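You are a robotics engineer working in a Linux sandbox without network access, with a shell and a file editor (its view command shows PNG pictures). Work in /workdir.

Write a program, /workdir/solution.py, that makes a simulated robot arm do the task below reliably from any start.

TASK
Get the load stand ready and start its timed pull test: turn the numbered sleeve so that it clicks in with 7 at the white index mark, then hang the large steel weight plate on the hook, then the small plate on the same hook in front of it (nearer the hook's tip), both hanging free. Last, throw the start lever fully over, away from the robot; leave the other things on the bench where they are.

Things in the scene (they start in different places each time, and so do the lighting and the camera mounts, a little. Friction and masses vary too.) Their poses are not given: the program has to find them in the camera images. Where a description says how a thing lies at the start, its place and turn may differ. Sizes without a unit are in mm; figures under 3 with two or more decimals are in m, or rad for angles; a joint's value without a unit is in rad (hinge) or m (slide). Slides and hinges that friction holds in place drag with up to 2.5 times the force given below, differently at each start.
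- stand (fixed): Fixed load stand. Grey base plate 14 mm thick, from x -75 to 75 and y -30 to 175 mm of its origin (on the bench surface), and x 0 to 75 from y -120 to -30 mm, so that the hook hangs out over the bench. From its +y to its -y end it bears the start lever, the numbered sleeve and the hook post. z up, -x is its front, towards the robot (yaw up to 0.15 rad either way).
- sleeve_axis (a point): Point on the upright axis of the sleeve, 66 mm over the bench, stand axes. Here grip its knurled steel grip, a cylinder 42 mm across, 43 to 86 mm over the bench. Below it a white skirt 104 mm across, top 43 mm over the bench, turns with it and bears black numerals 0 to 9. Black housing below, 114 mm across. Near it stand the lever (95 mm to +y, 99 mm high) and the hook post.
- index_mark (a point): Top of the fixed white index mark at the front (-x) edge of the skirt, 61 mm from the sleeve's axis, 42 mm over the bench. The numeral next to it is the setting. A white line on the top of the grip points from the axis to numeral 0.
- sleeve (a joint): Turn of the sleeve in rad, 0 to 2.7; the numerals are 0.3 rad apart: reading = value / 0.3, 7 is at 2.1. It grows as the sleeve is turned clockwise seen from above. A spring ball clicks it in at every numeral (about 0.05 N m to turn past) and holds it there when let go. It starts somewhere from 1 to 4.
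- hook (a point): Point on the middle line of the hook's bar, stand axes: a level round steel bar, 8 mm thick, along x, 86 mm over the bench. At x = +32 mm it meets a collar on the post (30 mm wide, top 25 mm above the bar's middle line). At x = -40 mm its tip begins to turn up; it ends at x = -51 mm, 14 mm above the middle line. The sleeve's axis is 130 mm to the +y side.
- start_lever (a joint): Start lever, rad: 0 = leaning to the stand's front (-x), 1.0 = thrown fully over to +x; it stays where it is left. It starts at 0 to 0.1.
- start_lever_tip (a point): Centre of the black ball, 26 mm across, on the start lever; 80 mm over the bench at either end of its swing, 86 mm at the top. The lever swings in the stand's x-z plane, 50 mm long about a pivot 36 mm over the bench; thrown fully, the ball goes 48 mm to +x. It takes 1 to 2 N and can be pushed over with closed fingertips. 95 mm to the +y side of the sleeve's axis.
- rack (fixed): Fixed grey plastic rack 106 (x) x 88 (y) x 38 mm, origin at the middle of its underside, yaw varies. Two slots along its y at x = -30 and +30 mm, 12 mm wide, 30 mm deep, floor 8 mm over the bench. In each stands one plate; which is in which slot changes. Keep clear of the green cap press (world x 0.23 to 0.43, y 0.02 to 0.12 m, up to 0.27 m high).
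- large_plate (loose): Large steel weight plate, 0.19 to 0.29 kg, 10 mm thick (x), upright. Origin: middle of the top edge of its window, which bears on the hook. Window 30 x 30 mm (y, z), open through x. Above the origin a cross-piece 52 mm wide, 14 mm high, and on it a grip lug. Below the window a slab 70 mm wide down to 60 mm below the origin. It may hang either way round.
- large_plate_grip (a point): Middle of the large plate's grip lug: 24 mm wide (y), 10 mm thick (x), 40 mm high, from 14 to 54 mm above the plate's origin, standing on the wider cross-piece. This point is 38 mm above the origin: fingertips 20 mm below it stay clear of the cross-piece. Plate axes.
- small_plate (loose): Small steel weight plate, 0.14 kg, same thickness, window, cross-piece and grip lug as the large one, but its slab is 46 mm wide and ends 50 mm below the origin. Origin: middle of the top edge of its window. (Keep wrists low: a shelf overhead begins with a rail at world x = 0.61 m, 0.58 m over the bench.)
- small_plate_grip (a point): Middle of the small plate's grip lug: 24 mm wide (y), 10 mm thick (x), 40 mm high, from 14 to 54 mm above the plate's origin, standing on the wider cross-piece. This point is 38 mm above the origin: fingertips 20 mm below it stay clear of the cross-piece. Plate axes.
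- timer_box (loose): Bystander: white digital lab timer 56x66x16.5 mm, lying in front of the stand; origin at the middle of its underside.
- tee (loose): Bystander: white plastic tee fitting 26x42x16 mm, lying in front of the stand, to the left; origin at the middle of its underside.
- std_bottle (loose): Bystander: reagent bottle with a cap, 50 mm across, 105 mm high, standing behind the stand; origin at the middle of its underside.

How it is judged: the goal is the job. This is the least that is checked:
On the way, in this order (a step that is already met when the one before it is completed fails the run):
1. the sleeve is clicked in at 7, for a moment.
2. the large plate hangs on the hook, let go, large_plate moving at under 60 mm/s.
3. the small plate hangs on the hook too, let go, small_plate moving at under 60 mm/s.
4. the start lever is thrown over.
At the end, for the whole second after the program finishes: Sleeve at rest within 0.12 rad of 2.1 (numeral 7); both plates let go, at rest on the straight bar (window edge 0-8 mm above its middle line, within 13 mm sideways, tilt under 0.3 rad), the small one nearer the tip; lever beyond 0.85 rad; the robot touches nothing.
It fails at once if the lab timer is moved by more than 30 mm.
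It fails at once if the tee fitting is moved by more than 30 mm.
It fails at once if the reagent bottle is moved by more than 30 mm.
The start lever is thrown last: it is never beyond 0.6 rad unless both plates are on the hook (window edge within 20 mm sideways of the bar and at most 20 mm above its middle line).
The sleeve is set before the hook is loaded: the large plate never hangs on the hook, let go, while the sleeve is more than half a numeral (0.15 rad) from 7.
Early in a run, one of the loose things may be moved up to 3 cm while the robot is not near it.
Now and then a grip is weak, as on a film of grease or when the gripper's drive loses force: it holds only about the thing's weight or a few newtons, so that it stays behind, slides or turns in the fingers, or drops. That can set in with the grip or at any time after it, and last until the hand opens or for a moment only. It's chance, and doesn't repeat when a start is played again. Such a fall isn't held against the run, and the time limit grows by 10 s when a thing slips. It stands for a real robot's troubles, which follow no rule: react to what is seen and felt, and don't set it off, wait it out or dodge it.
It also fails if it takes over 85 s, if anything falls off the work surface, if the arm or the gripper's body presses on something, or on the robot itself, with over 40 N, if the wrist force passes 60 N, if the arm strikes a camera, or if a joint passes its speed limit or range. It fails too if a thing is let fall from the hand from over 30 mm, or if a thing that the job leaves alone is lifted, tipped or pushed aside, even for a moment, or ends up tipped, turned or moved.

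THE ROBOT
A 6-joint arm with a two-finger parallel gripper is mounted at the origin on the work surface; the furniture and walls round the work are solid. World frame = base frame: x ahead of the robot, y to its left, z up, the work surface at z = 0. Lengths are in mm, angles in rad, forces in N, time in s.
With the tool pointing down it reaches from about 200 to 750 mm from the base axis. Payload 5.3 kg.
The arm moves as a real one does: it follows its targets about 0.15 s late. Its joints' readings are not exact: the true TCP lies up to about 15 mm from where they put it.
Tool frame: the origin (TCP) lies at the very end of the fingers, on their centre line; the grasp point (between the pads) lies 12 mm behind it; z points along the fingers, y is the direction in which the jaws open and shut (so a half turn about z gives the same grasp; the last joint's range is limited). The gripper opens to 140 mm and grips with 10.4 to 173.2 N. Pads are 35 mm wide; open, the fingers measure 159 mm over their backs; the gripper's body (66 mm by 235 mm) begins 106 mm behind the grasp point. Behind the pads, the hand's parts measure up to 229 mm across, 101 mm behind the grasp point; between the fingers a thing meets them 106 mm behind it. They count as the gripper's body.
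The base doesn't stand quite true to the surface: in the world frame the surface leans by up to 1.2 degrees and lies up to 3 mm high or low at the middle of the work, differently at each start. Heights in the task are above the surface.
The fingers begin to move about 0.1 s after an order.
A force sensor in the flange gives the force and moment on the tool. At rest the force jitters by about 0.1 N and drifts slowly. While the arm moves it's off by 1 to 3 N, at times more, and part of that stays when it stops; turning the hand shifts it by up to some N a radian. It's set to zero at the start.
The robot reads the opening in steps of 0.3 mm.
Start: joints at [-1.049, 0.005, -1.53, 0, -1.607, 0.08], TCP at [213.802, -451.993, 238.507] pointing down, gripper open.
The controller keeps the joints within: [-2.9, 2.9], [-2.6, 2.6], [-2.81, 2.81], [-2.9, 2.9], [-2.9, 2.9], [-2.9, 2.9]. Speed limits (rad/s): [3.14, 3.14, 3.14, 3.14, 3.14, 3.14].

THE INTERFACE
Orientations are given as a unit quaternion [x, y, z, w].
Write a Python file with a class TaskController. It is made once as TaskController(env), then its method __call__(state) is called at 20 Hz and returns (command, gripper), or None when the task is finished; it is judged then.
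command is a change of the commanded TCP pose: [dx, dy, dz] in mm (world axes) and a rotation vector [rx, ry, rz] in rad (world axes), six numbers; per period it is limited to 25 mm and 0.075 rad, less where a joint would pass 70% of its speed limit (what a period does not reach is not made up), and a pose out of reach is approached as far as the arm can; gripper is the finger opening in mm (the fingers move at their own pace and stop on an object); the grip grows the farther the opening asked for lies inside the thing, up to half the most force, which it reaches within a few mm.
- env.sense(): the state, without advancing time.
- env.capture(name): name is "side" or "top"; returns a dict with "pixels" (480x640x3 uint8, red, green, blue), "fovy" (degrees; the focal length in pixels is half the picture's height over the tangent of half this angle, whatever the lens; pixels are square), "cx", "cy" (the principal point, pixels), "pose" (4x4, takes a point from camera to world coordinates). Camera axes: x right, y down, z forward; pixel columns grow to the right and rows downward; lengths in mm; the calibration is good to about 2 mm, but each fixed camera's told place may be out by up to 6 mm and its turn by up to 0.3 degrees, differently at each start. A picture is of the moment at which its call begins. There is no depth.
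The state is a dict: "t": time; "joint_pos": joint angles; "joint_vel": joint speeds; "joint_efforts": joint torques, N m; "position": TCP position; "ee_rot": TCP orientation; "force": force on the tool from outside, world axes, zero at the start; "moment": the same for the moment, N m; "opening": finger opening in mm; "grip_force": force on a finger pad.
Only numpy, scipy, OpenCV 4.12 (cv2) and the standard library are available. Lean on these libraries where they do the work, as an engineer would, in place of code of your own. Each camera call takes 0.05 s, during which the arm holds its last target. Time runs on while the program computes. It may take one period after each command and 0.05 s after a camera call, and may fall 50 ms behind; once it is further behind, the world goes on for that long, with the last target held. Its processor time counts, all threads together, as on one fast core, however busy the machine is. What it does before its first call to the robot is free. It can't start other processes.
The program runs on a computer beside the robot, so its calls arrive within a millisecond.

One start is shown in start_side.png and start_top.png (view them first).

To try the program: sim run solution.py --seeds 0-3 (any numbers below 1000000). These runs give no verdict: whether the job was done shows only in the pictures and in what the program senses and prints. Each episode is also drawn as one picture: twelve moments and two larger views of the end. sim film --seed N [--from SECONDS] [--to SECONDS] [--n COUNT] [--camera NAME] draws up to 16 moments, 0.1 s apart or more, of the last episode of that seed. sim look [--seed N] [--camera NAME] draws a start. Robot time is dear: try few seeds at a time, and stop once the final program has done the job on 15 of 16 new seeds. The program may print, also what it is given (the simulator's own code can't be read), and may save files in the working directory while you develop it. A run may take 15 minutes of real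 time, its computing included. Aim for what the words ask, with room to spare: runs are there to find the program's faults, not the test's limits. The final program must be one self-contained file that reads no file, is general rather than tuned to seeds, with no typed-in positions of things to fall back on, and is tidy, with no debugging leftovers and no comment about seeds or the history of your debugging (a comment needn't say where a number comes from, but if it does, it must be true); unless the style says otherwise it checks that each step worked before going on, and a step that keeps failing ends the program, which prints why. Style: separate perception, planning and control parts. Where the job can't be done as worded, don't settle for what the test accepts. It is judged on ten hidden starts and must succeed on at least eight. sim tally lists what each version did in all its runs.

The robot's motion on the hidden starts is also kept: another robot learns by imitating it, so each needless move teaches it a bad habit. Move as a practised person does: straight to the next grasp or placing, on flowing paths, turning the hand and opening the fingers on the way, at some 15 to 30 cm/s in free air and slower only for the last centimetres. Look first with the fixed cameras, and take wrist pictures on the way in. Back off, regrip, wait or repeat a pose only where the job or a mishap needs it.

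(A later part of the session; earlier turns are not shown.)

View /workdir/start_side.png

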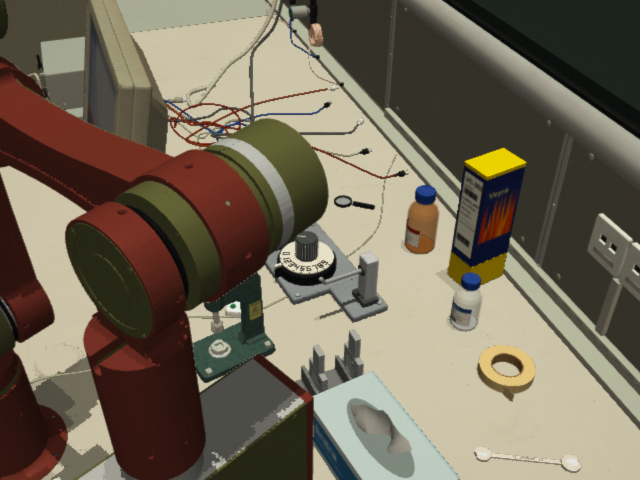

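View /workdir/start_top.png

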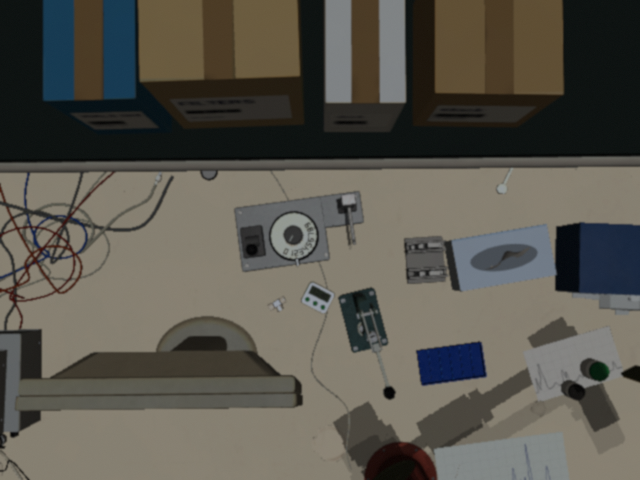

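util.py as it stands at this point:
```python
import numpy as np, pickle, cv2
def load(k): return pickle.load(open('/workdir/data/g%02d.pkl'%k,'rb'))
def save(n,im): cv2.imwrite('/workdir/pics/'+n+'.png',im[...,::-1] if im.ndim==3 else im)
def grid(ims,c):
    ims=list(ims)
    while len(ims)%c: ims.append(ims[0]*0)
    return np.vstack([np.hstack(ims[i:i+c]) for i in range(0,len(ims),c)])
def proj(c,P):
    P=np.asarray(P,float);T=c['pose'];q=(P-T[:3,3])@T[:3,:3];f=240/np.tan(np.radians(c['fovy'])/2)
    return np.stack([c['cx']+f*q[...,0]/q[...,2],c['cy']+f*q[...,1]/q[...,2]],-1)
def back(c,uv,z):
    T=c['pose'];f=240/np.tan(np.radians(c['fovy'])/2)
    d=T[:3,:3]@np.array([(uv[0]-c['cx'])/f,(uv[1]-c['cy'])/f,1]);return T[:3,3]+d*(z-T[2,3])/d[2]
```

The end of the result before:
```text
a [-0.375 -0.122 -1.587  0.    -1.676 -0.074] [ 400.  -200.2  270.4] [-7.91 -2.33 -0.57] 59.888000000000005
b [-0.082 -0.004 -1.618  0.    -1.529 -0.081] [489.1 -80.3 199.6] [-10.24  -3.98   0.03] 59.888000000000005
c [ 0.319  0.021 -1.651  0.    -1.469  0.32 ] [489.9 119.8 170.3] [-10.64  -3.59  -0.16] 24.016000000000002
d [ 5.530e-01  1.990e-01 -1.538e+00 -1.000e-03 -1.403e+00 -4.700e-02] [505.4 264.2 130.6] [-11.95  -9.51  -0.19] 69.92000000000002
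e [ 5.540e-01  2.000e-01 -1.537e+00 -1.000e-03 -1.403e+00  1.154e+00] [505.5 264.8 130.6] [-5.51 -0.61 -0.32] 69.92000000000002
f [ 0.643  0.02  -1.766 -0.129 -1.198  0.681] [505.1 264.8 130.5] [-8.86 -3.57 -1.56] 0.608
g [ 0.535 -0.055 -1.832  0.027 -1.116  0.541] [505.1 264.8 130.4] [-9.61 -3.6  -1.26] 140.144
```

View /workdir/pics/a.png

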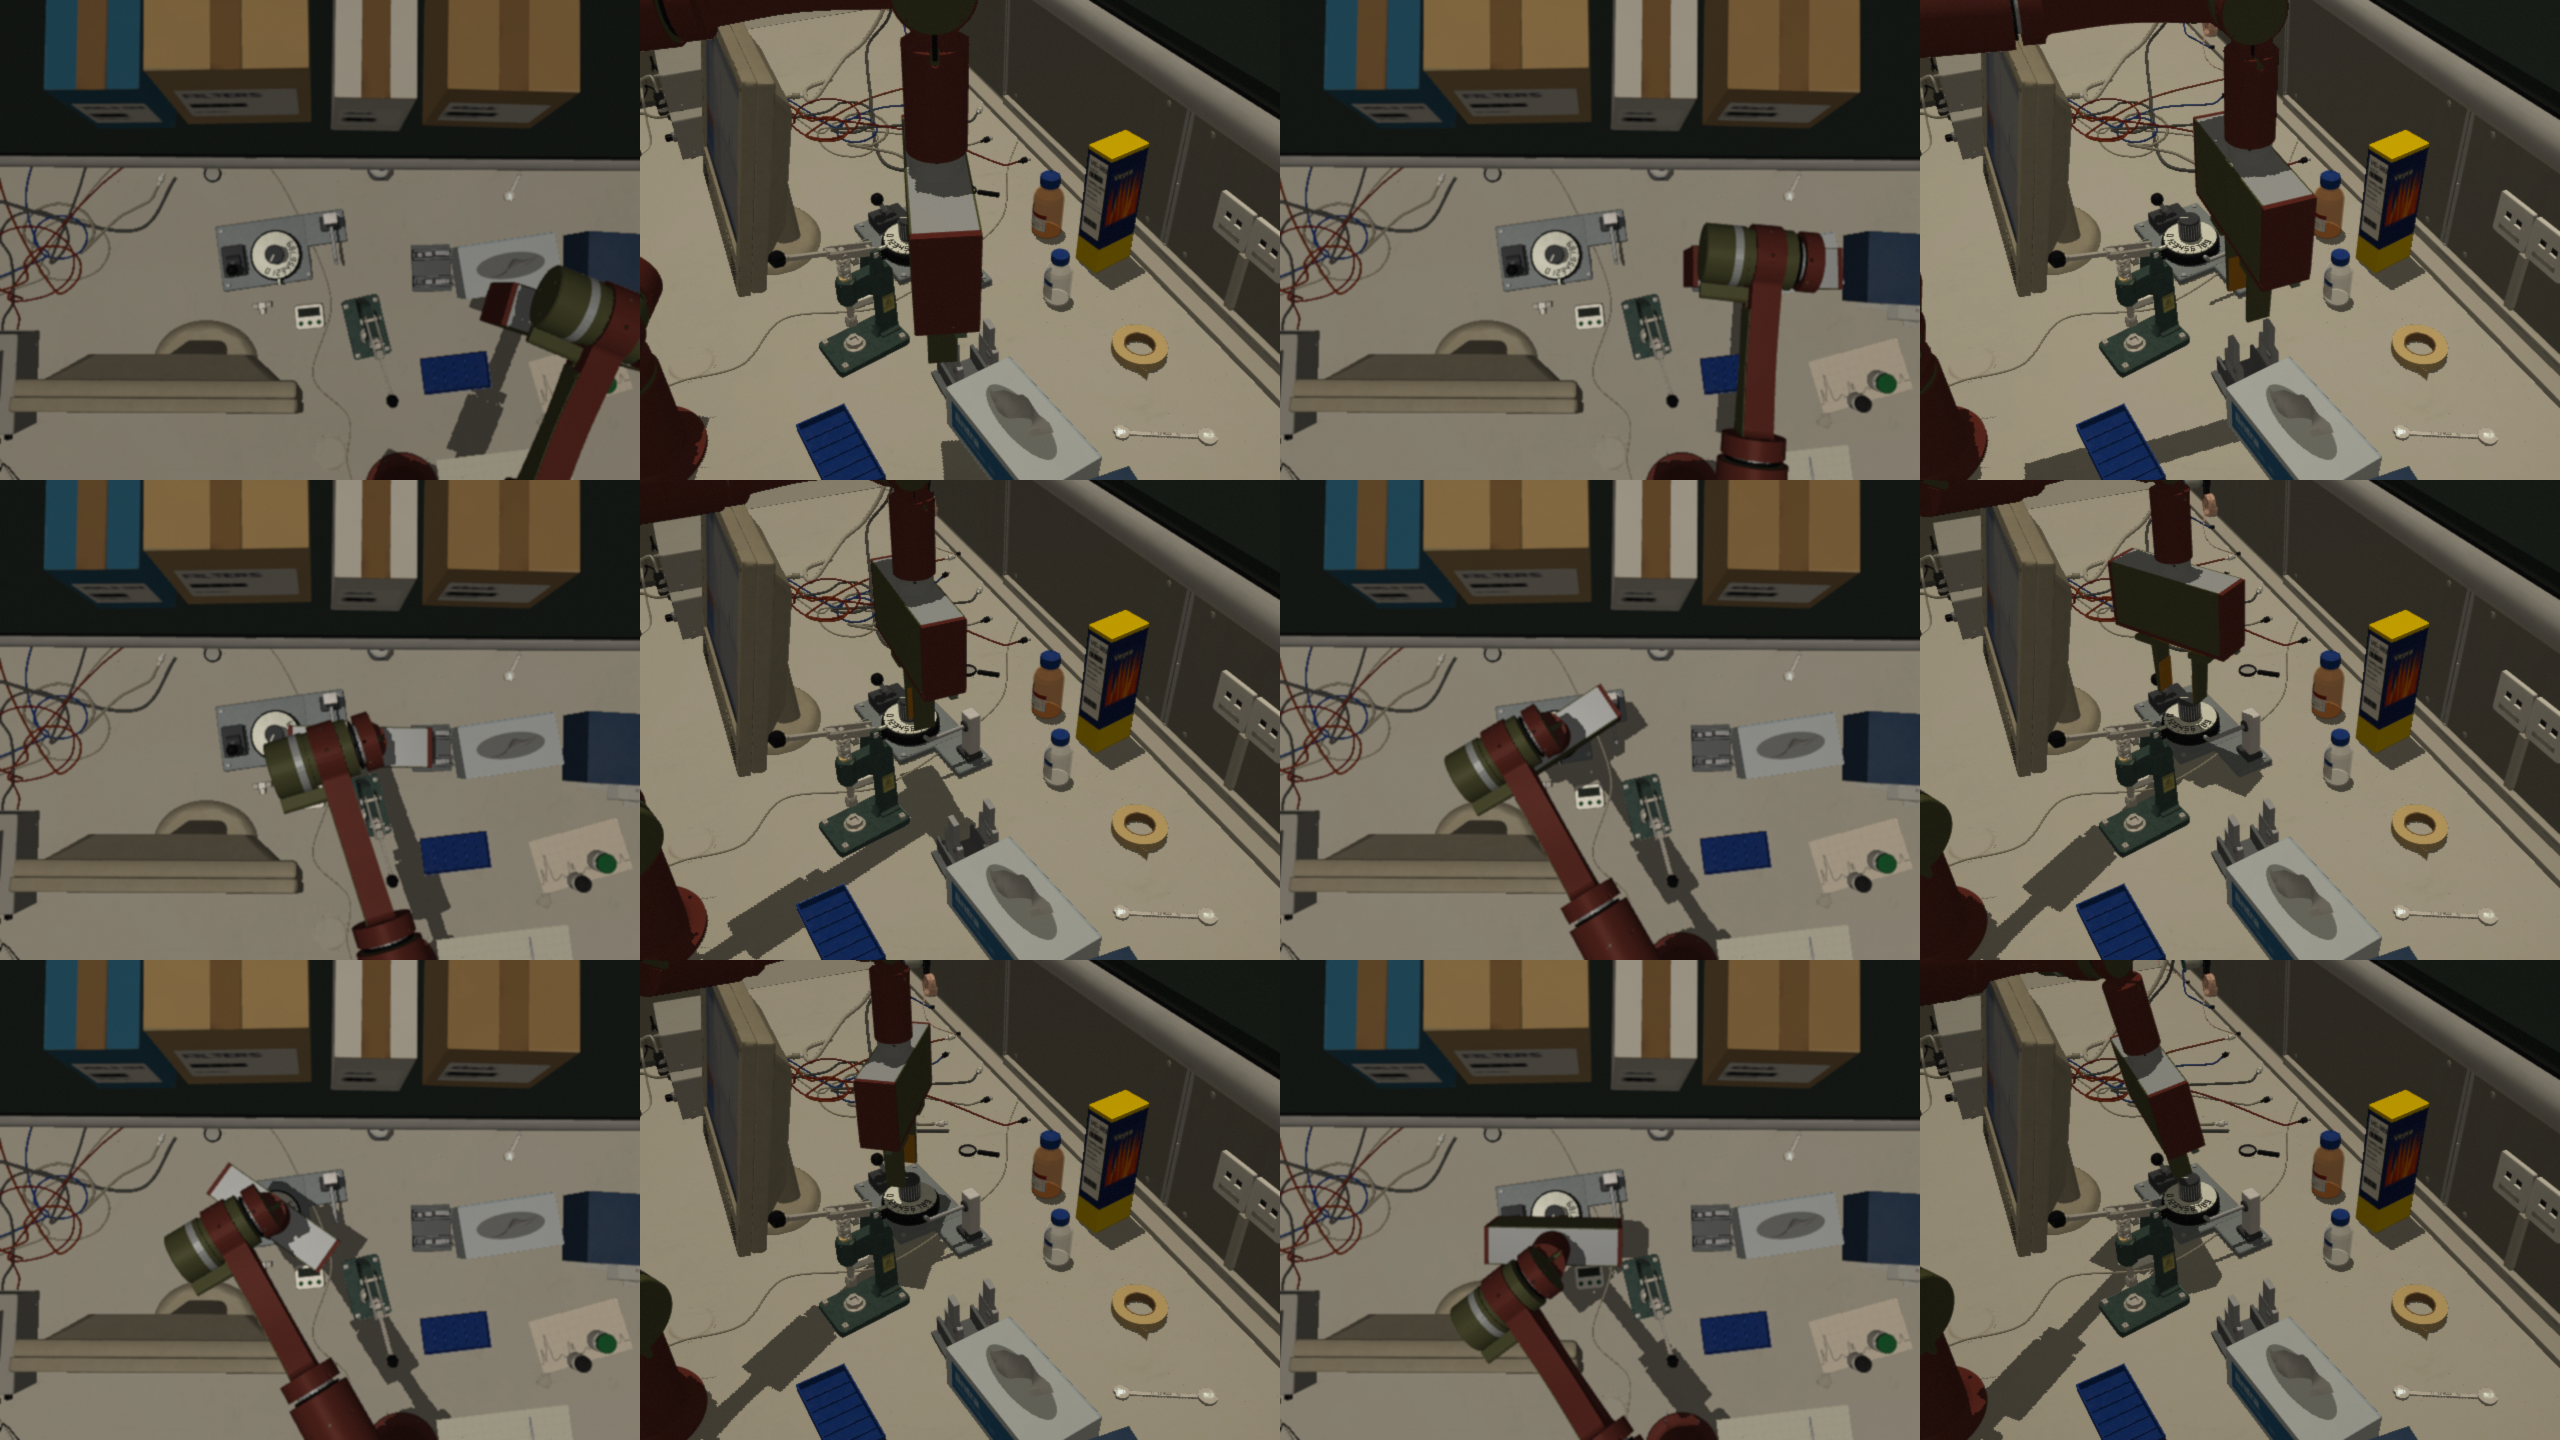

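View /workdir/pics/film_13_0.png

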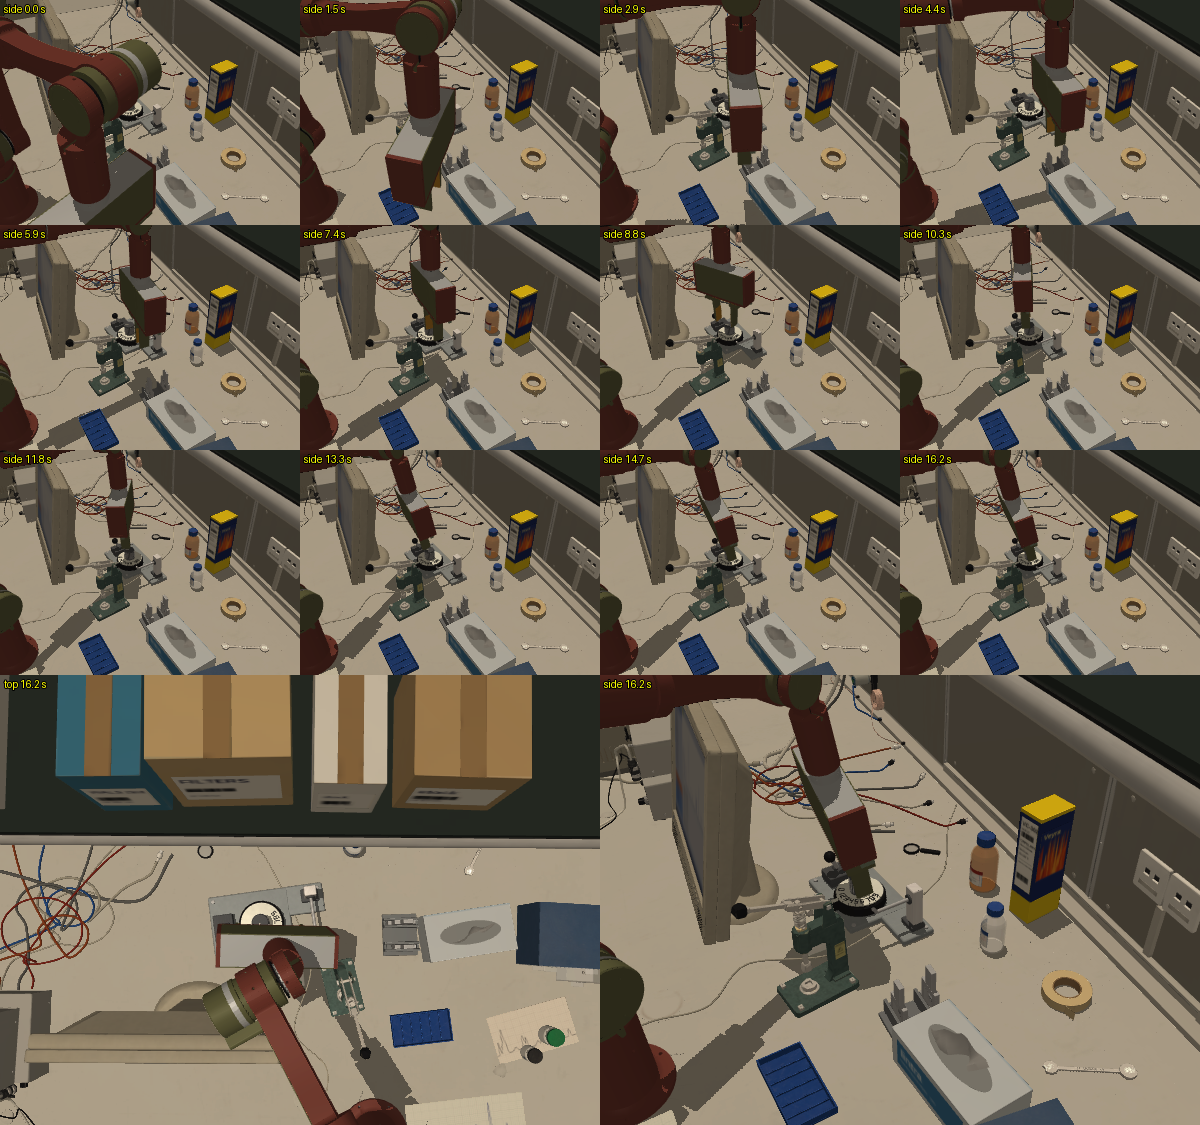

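```bash
cd /workdir; cat > kin.py <<'E'
from util import *
from scipy.spatial.transform import Rotation as R
from scipy.optimize import least_squares
np.set_printoptions(precision=3,suppress=True,linewidth=170)
log,ims=pickle.load(open('data/ex1.pkl','rb'))
Q=np.array([l[0]['joint_pos'] for l in log]);P=np.array([l[0]['position'] for l in log]);O=R.from_quat([l[0]['ee_rot'] for l in log])
import itertools
ax={'z':np.array([0,0,1.]),'y':np.array([0,1.,0])}
best=[]
for sg in itertools.product([1,-1],repeat=6):
    r=R.identity(len(Q))
    for i,a in enumerate('zyyzyz'): r=r*R.from_rotvec(Q[:,i:i+1]*ax[a]*sg[i])
    d=r.inv()*O;m=d.mean();best.append(((d*m.inv()).magnitude().max(),sg,m.as_matrix()))
best.sort(key=lambda b:b[0]);print(best[:2])
sg=best[0][1]
Rs=[];r=R.identity(len(Q))
for i,a in enumerate('zyyzyz'): r=r*R.from_rotvec(Q[:,i:i+1]*ax[a]*sg[i]);Rs.append(r.as_matrix())
cols=[(0,0),(0,1),(0,2),(1,0),(1,2),(2,0),(2,2),(3,1),(4,0),(4,2),(5,0),(5,1)]
A=np.stack([Rs[i][:,:,j].ravel() for i,j in cols],1);x=np.linalg.lstsq(A,P.ravel(),rcond=None)[0]
print(dict(zip(cols,x.round(1))),np.abs(A@x-P.ravel()).max())
for l in log[::3]: print('%.2f'%l[0]['t'],l[0]['position']-l[1],l[0]['force'],l[0]['moment'],round(l[0]['opening'],1),l[3] and l[3][1])
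E
python3 kin.py
```

```bash
cd /workdir; python3 -c "
from util import *
log,ims=pickle.load(open('data/ex1.pkl','rb'))
def z(im,x,y,w,h,s): return np.clip(255*(cv2.resize(im[y:y+h,x:x+w],None,fx=s,fy=s,interpolation=cv2.INTER_CUBIC)/255.).clip(0)**0.6,0,255).astype(np.uint8)
save('a',grid([z(ims[1][3]['pixels'],230,100,170,240,4),z(ims[2][3]['pixels'],200,50,170,240,4),z(ims[3][3]['pixels'],170,40,170,240,4),z(ims[4][3]['pixels'],170,40,170,240,4),z(ims[5][3]['pixels'],170,40,170,240,4),z(ims[6][3]['pixels'],170,40,170,240,4)],3))
"
```

View /workdir/pics/a.png

```text
[(np.float64(6.602324738516802e-16), (1, 1, -1, 1, -1, 1), array([[-1., -0., -0.],
       [ 0., -1.,  0.],
       [-0., -0.,  1.]])), (np.float64(0.22808459346792775), (1, 1, -1, -1, -1, 1), array([[-1.   , -0.01 , -0.019],
       [ 0.01 , -1.   , -0.021],
       [-0.019, -0.021,  1.   ]]))]
{(0, 0): np.float64(0.0), (0, 1): np.float64(14.8), (0, 2): np.float64(252.1), (1, 0): np.float64(-0.0), (1, 2): np.float64(397.5), (2, 0): np.float64(-0.0), (2, 2): np.float64(496.6), (3, 1): np.float64(-54.8), (4, 0): np.float64(-0.0), (4, 2): np.float64(428.9), (5, 0): np.float64(-0.0), (5, 1): np.float64(-0.0)} 5.684341886080801e-13
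0.00 [-0.221 -0.298 -0.038] [0. 0. 0.] [-0. -0.  0.] 140.4 60
0.15 [-3.379 -4.567 -0.617] [ 0.02   0.084 -0.111] [-0.001  0.     0.006] 133.8 60
0.30 [ -7.408 -11.713  -1.375] [-1.582 -1.533  0.199] [-0.107  0.071 -0.008] 93.0 60
0.45 [-10.535 -17.233  -1.897] [-1.145 -0.701 -0.083] [-0.051  0.087 -0.002] 62.3 60
0.60 [-13.659 -20.81   -2.171] [-1.953 -0.857 -0.4  ] [-0.037  0.072  0.005] 60.2 60
0.75 [-16.356 -23.64   -2.384] [-3.15  -0.812  0.345] [-0.009  0.077  0.005] 59.9 60
0.90 [-18.383 -26.136  -2.628] [-2.745 -0.517 -0.731] [-0.001  0.091  0.011] 59.9 60
1.05 [-19.789 -28.09   -2.843] [-2.973 -0.118 -0.563] [-0.016  0.1    0.014] 59.9 60
1.20 [-20.552 -29.157  -2.961] [-2.479  0.806 -0.959] [0.001 0.121 0.016] 59.9 60
1.35 [-20.757 -29.452  -2.936] [-4.83   0.213 -1.787] [-0.01   0.144  0.018] 59.9 60
1.50 [-20.349 -28.858  -2.851] [-4.72   1.153 -0.438] [0.034 0.158 0.034] 59.9 60
1.65 [-19.404 -27.315  -2.76 ] [-4.703  0.651  0.039] [0.015 0.144 0.029] 59.9 60
1.80 [-18.809 -24.327  -4.033] [-6.535 -0.775 -0.493] [-0.02   0.176  0.031] 59.9 60
1.95 [-18.346 -20.243  -5.672] [-5.489 -0.279 -1.336] [0.028 0.204 0.045] 59.9 60
2.10 [-15.715 -16.233  -3.809] [-7.713 -1.035 -0.597] [0.008 0.236 0.044] 59.9 60
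2.25 [-10.929 -12.162  -0.437] [-7.45  -1.298  0.667] [0.01  0.232 0.052] 59.9 60
2.40 [-5.878 -6.996  0.266] [-7.725 -1.093 -1.01 ] [0.013 0.221 0.051] 59.9 60
2.55 [-1.613 -1.986  0.448] [-7.616 -1.63  -0.34 ] [0.001 0.206 0.054] 59.9 60
2.70 [-0.287 -0.459  0.341] [-7.843 -1.644 -0.799] [-0.041  0.236  0.056] 59.9 60
2.85 [-0.031 -0.277  0.332] [-8.215 -2.215 -0.517] [-0.04   0.253  0.056] 59.9 60
3.00 [-0.431 -0.853  0.714] [-7.911 -2.333 -0.575] [-0.051  0.255  0.058] 59.9 60
3.25 [-6.164 -8.233  5.575] [-8.081 -2.927  0.185] [-0.113  0.288  0.047] 59.9 60
3.40 [-14.289 -17.325  13.364] [-10.799  -2.415   1.348] [-0.041  0.475  0.069] 59.9 60
3.55 [-17.853 -24.802  17.359] [-8.755 -3.423 -0.701] [-0.099  0.325  0.077] 59.9 60
3.70 [-20.55  -28.186  18.439] [-8.958 -3.304  0.155] [-0.083  0.3    0.059] 59.9 60
3.85 [-20.49  -28.057  18.303] [-8.682 -3.412  0.472] [-0.07   0.303  0.076] 59.9 60
4.00 [-17.687 -24.241  16.053] [-10.42   -1.93   -0.582] [-0.026  0.285  0.084] 59.9 60
4.15 [-12.23  -16.718  11.244] [-9.271 -3.044 -0.691] [0.008 0.258 0.087] 59.9 60
4.30 [-5.155 -6.23   3.84 ] [-8.931 -3.199 -1.077] [-0.005  0.234  0.078] 59.9 60
4.45 [-1.807 -1.191  0.249] [-9.478 -3.413 -0.869] [-0.059  0.277  0.081] 59.9 60
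4.60 [-1.115 -0.32  -0.353] [-9.893 -3.902  0.236] [-0.09   0.316  0.083] 59.9 60
4.75 [-0.918 -0.236 -0.423] [-10.284  -4.302   0.443] [-0.093  0.32   0.091] 59.9 60
5.00 [-0.776 -5.57   0.357] [-10.586  -4.577   0.009] [-0.142  0.347  0.092] 59.9 24
5.15 [  0.486 -16.525   2.666] [-11.743  -5.498  -0.792] [-0.202  0.359  0.091] 30.4 24
5.30 [  2.254 -26.324   4.128] [-8.63  -4.713 -0.65 ] [-0.164  0.265  0.084] 24.3 24
5.45 [  1.231 -33.116   3.992] [-10.52   -4.459   0.201] [-0.139  0.328  0.086] 24.0 24
5.60 [  1.103 -37.01    4.839] [-10.323  -3.751   0.451] [-0.097  0.315  0.093] 24.0 24
5.75 [  1.151 -37.868   5.351] [-9.58  -4.571 -0.043] [-0.079  0.3    0.086] 24.0 24
5.90 [  1.365 -35.574   7.335] [-10.504  -5.791   0.645] [-0.092  0.343  0.083] 24.0 24
6.05 [  1.431 -30.149   8.373] [-9.964 -3.601  0.04 ] [-0.039  0.324  0.084] 24.0 24
6.20 [ -0.015 -22.017   5.889] [-9.59  -3.652  0.2  ] [-0.026  0.301  0.079] 24.0 24
6.35 [ -2.049 -11.181   1.148] [-10.343  -3.347  -0.508] [0.018 0.345 0.074] 24.0 24
6.50 [-1.45  -2.695 -0.279] [-10.626  -3.598  -0.317] [-0.01   0.321  0.083] 24.0 24
6.65 [-0.65  -0.677 -0.049] [-10.003  -3.818  -0.392] [-0.059  0.318  0.079] 24.0 24
6.80 [-0.243 -0.297  0.161] [-10.489  -3.467  -0.411] [-0.058  0.333  0.089] 24.0 24
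7.05 [-0.155 -2.207  0.882] [-10.492  -3.924  -0.368] [-0.079  0.338  0.088] 24.0 70
7.20 [-0.741 -9.772  3.008] [-10.084  -3.64   -0.287] [-0.115  0.323  0.078] 42.6 70
7.35 [ -1.447 -17.358   5.18 ] [-9.523 -5.056  0.585] [-0.162  0.326  0.078] 68.4 70
7.50 [ -1.989 -23.08    6.76 ] [-10.317  -4.631   0.553] [-0.122  0.319  0.075] 69.9 70
7.65 [ -2.325 -26.676   7.728] [-11.364  -6.385  -0.205] [-0.154  0.336  0.1  ] 69.9 70
7.80 [ -2.479 -28.112   8.085] [-10.901  -5.83    0.017] [-0.173  0.358  0.106] 69.9 70
7.95 [ -2.385 -27.25    7.878] [-12.254  -6.421   0.624] [-0.154  0.384  0.116] 69.9 70
8.10 [ -2.094 -24.182   7.012] [-11.234  -7.209   0.167] [-0.161  0.362  0.119] 69.9 70
8.25 [ -1.592 -18.724   5.531] [-11.661  -8.916  -0.14 ] [-0.178  0.391  0.133] 69.9 70
8.40 [ -0.836 -11.231   3.419] [-12.123  -8.353   0.395] [-0.154  0.394  0.141] 69.9 70
8.55 [-0.038 -3.531  1.26 ] [-11.841  -8.399  -0.542] [-0.153  0.384  0.137] 69.9 70
8.70 [ 0.235 -1.185  0.631] [-11.99   -9.451  -0.12 ] [-0.225  0.399  0.138] 69.9 70
8.85 [ 0.325 -0.829  0.578] [-11.773  -9.324  -0.453] [-0.246  0.379  0.139] 69.9 70
9.00 [ 0.402 -0.756  0.593] [-11.946  -9.505  -0.193] [-0.252  0.391  0.142] 69.9 70
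9.25 [ 0.362 -0.727  0.531] [-11.941  -9.568   0.087] [-0.263  0.389  0.152] 69.9 70
9.40 [ 0.348 -0.631  0.546] [-12.357  -9.291  -0.137] [-0.252  0.394  0.15 ] 69.9 70
9.55 [ 0.33  -0.626  0.546] [-11.826  -8.155  -0.489] [-0.211  0.395  0.132] 69.9 70
9.70 [ 0.285 -0.564  0.525] [-10.994  -7.02   -0.654] [-0.178  0.357  0.118] 69.9 70
9.85 [ 0.257 -0.537  0.444] [-10.651  -5.404   0.532] [-0.113  0.345  0.091] 69.9 70
10.00 [ 0.221 -0.51   0.41 ] [-10.235  -3.381  -1.128] [-0.079  0.336  0.083] 69.9 70
10.15 [ 0.204 -0.466  0.379] [-8.371 -1.883 -0.597] [-0.024  0.262  0.056] 69.9 70
10.30 [ 0.134 -0.426  0.276] [-7.23  -2.066  0.372] [0.012 0.224 0.044] 69.9 70
10.45 [ 0.14  -0.413  0.214] [-6.748 -0.095 -0.938] [0.048 0.203 0.034] 69.9 70
10.60 [ 0.083 -0.412  0.174] [-5.227 -1.066  0.142] [0.03  0.173 0.016] 69.9 70
10.75 [ 0.112 -0.41   0.193] [-5.857 -0.723  0.14 ] [0.052 0.178 0.024] 69.9 70
10.90 [ 0.533 -0.138  0.608] [-5.369 -0.256  0.185] [0.063 0.17  0.029] 69.9 70
11.05 [ 0.523 -0.17   0.613] [-5.391 -0.286 -0.353] [0.054 0.174 0.03 ] 69.9 70
11.30 [ 0.534 -0.165  0.65 ] [-5.576 -0.399 -0.395] [0.044 0.185 0.031] 69.9 0
11.45 [0.51  1.557 0.617] [-5.679 -1.348 -1.098] [-0.004  0.201  0.024] 37.4 0
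11.60 [ 0.206  2.303 -1.434] [-6.208 -0.46  -0.214] [0.068 0.212 0.032] 3.0 0
11.75 [ 0.127  0.951 -1.166] [-5.947 -1.656 -0.467] [0.045 0.265 0.03 ] 0.6 0
11.90 [ 0.016  1.024 -0.882] [-5.613 -1.319 -0.958] [0.055 0.323 0.031] 0.6 0
12.05 [-0.013  1.02  -0.799] [-7.666 -1.133 -1.765] [0.05  0.457 0.051] 0.6 0
12.20 [-0.031  0.983 -0.761] [-7.93  -1.958 -0.677] [0.049 0.539 0.055] 0.6 0
12.35 [-0.005  0.981 -0.605] [-8.491 -1.746 -1.103] [0.016 0.636 0.052] 0.6 0
12.50 [-0.047  0.991 -0.537] [-8.143 -2.308 -1.456] [-0.013  0.671  0.053] 0.6 0
12.65 [-0.031  0.784 -0.432] [-9.077 -2.972 -1.717] [-0.033  0.751  0.06 ] 0.6 0
12.80 [0.014 0.202 0.002] [-8.904 -2.681 -2.032] [-0.042  0.75   0.052] 0.6 0
12.95 [ 0.064 -0.005  0.32 ] [-9.204 -3.843 -1.849] [-0.07   0.766  0.046] 0.6 0
13.10 [ 0.092 -0.158  0.443] [-8.802 -3.541 -2.041] [-0.068  0.755  0.054] 0.6 0
13.35 [ 0.089 -0.21   0.47 ] [-9.045 -3.814 -1.663] [-0.063  0.763  0.052] 0.6 140
13.50 [ 0.283 -0.025  0.755] [-9.696 -3.241 -1.884] [-0.056  0.794  0.059] 19.2 140
13.65 [0.591 0.055 1.121] [-9.908 -3.97  -2.607] [-0.109  0.805  0.057] 62.6 140
13.80 [-0.178  0.441  0.583] [-9.4  -3.73 -1.17] [-0.138  0.77   0.069] 107.3 140
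13.95 [-0.092 -0.034  0.484] [-11.     -3.141  -1.111] [-0.221  0.807  0.095] 137.7 140
14.10 [ 0.021 -0.368  0.458] [-9.884 -2.999 -0.476] [-0.303  0.767  0.096] 139.8 140
14.25 [ 0.078 -0.447  0.471] [-9.599 -3.226 -0.834] [-0.358  0.758  0.099] 140.1 140
14.40 [ 0.104 -0.411  0.481] [-9.32  -3.792 -1.037] [-0.406  0.761  0.104] 140.1 140
14.55 [ 0.159 -0.37   0.477] [-9.705 -3.534 -0.924] [-0.406  0.755  0.102] 140.1 140
14.70 [ 0.099 -0.272  0.423] [-9.447 -3.627 -1.039] [-0.401  0.762  0.106] 140.1 140
```

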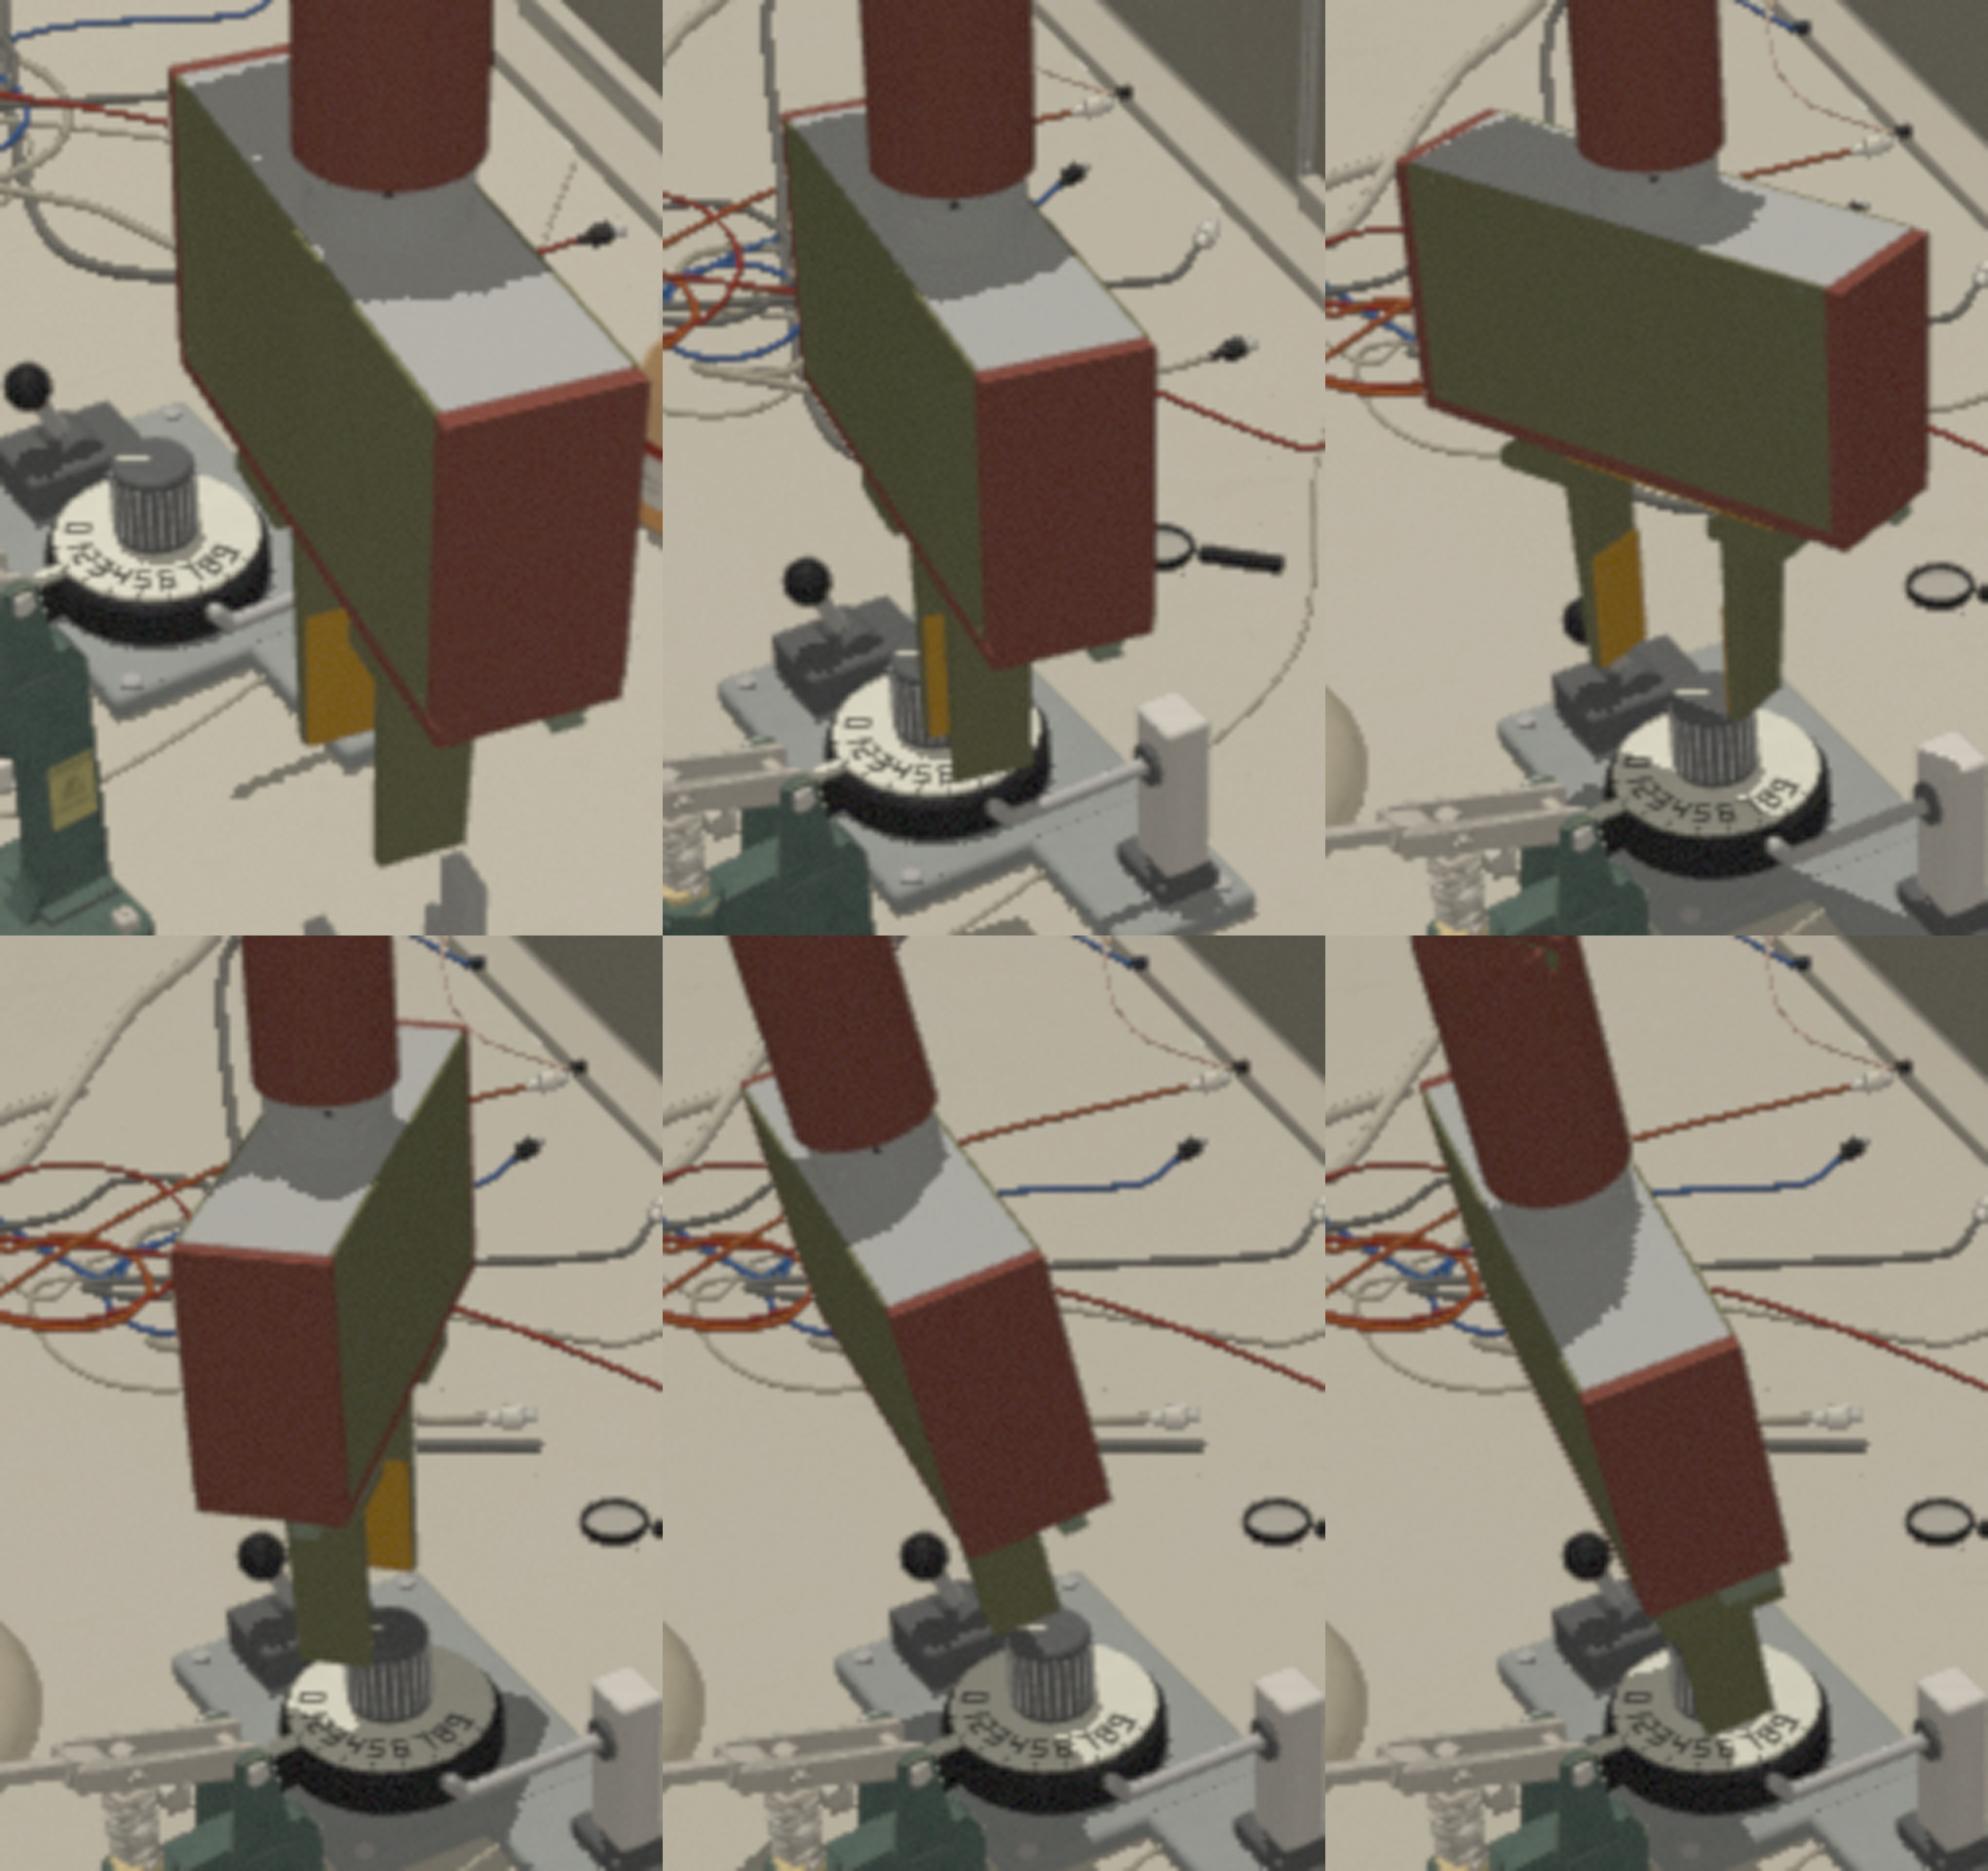

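```bash
cd /workdir; cat >> util.py <<'E'
def zoom(im,x,y,w,h,s,g=0.65,ticks=True):
    o=cv2.resize(im[y:y+h,x:x+w],None,fx=s,fy=s,interpolation=cv2.INTER_CUBIC)
    o=np.ascontiguousarray(np.clip(255*(o/255.)**g,0,255).astype(np.uint8))
    if ticks:
        for u in range((x+9)//10*10,x+w,10):
            for v in range((y+9)//10*10,y+h,10):
                cv2.circle(o,(int((u-x+.5)*s),int((v-y+.5)*s)),1,(0,255,255),-1)
            if u%20==0: cv2.putText(o,str(u),(int((u-x+.5)*s)-12,12),0,.4,(0,0,255),1)
        for v in range((y+19)//20*20,y+h,20): cv2.putText(o,str(v),(0,int((v-y+.5)*s)+4),0,.4,(0,0,255),1)
    return o
def tri(obs):
    A=0;b=0
    for c,uv in obs:
        o=c['pose'][:3,3];d=back(c,uv,0)-o;d/=np.linalg.norm(d);M=np.eye(3)-np.outer(d,d);A=A+M;b=b+M@o
    return np.linalg.solve(A,b)
E
python3 -c "
from util import *
log,ims=pickle.load(open('data/ex1.pkl','rb'))
save('a',np.hstack([zoom(load(0)['top']['pixels'],320,280,100,140,8),zoom(ims[1][3]['pixels'],120,220,187,187,6)[:1120]]))
save('b',np.hstack([zoom(ims[1][2]['pixels'],380,200,220,280,4),zoom(ims[3][2]['pixels'],140,190,220,280,4)]))
"
```

View /workdir/pics/a.png

View /workdir/pics/b.png

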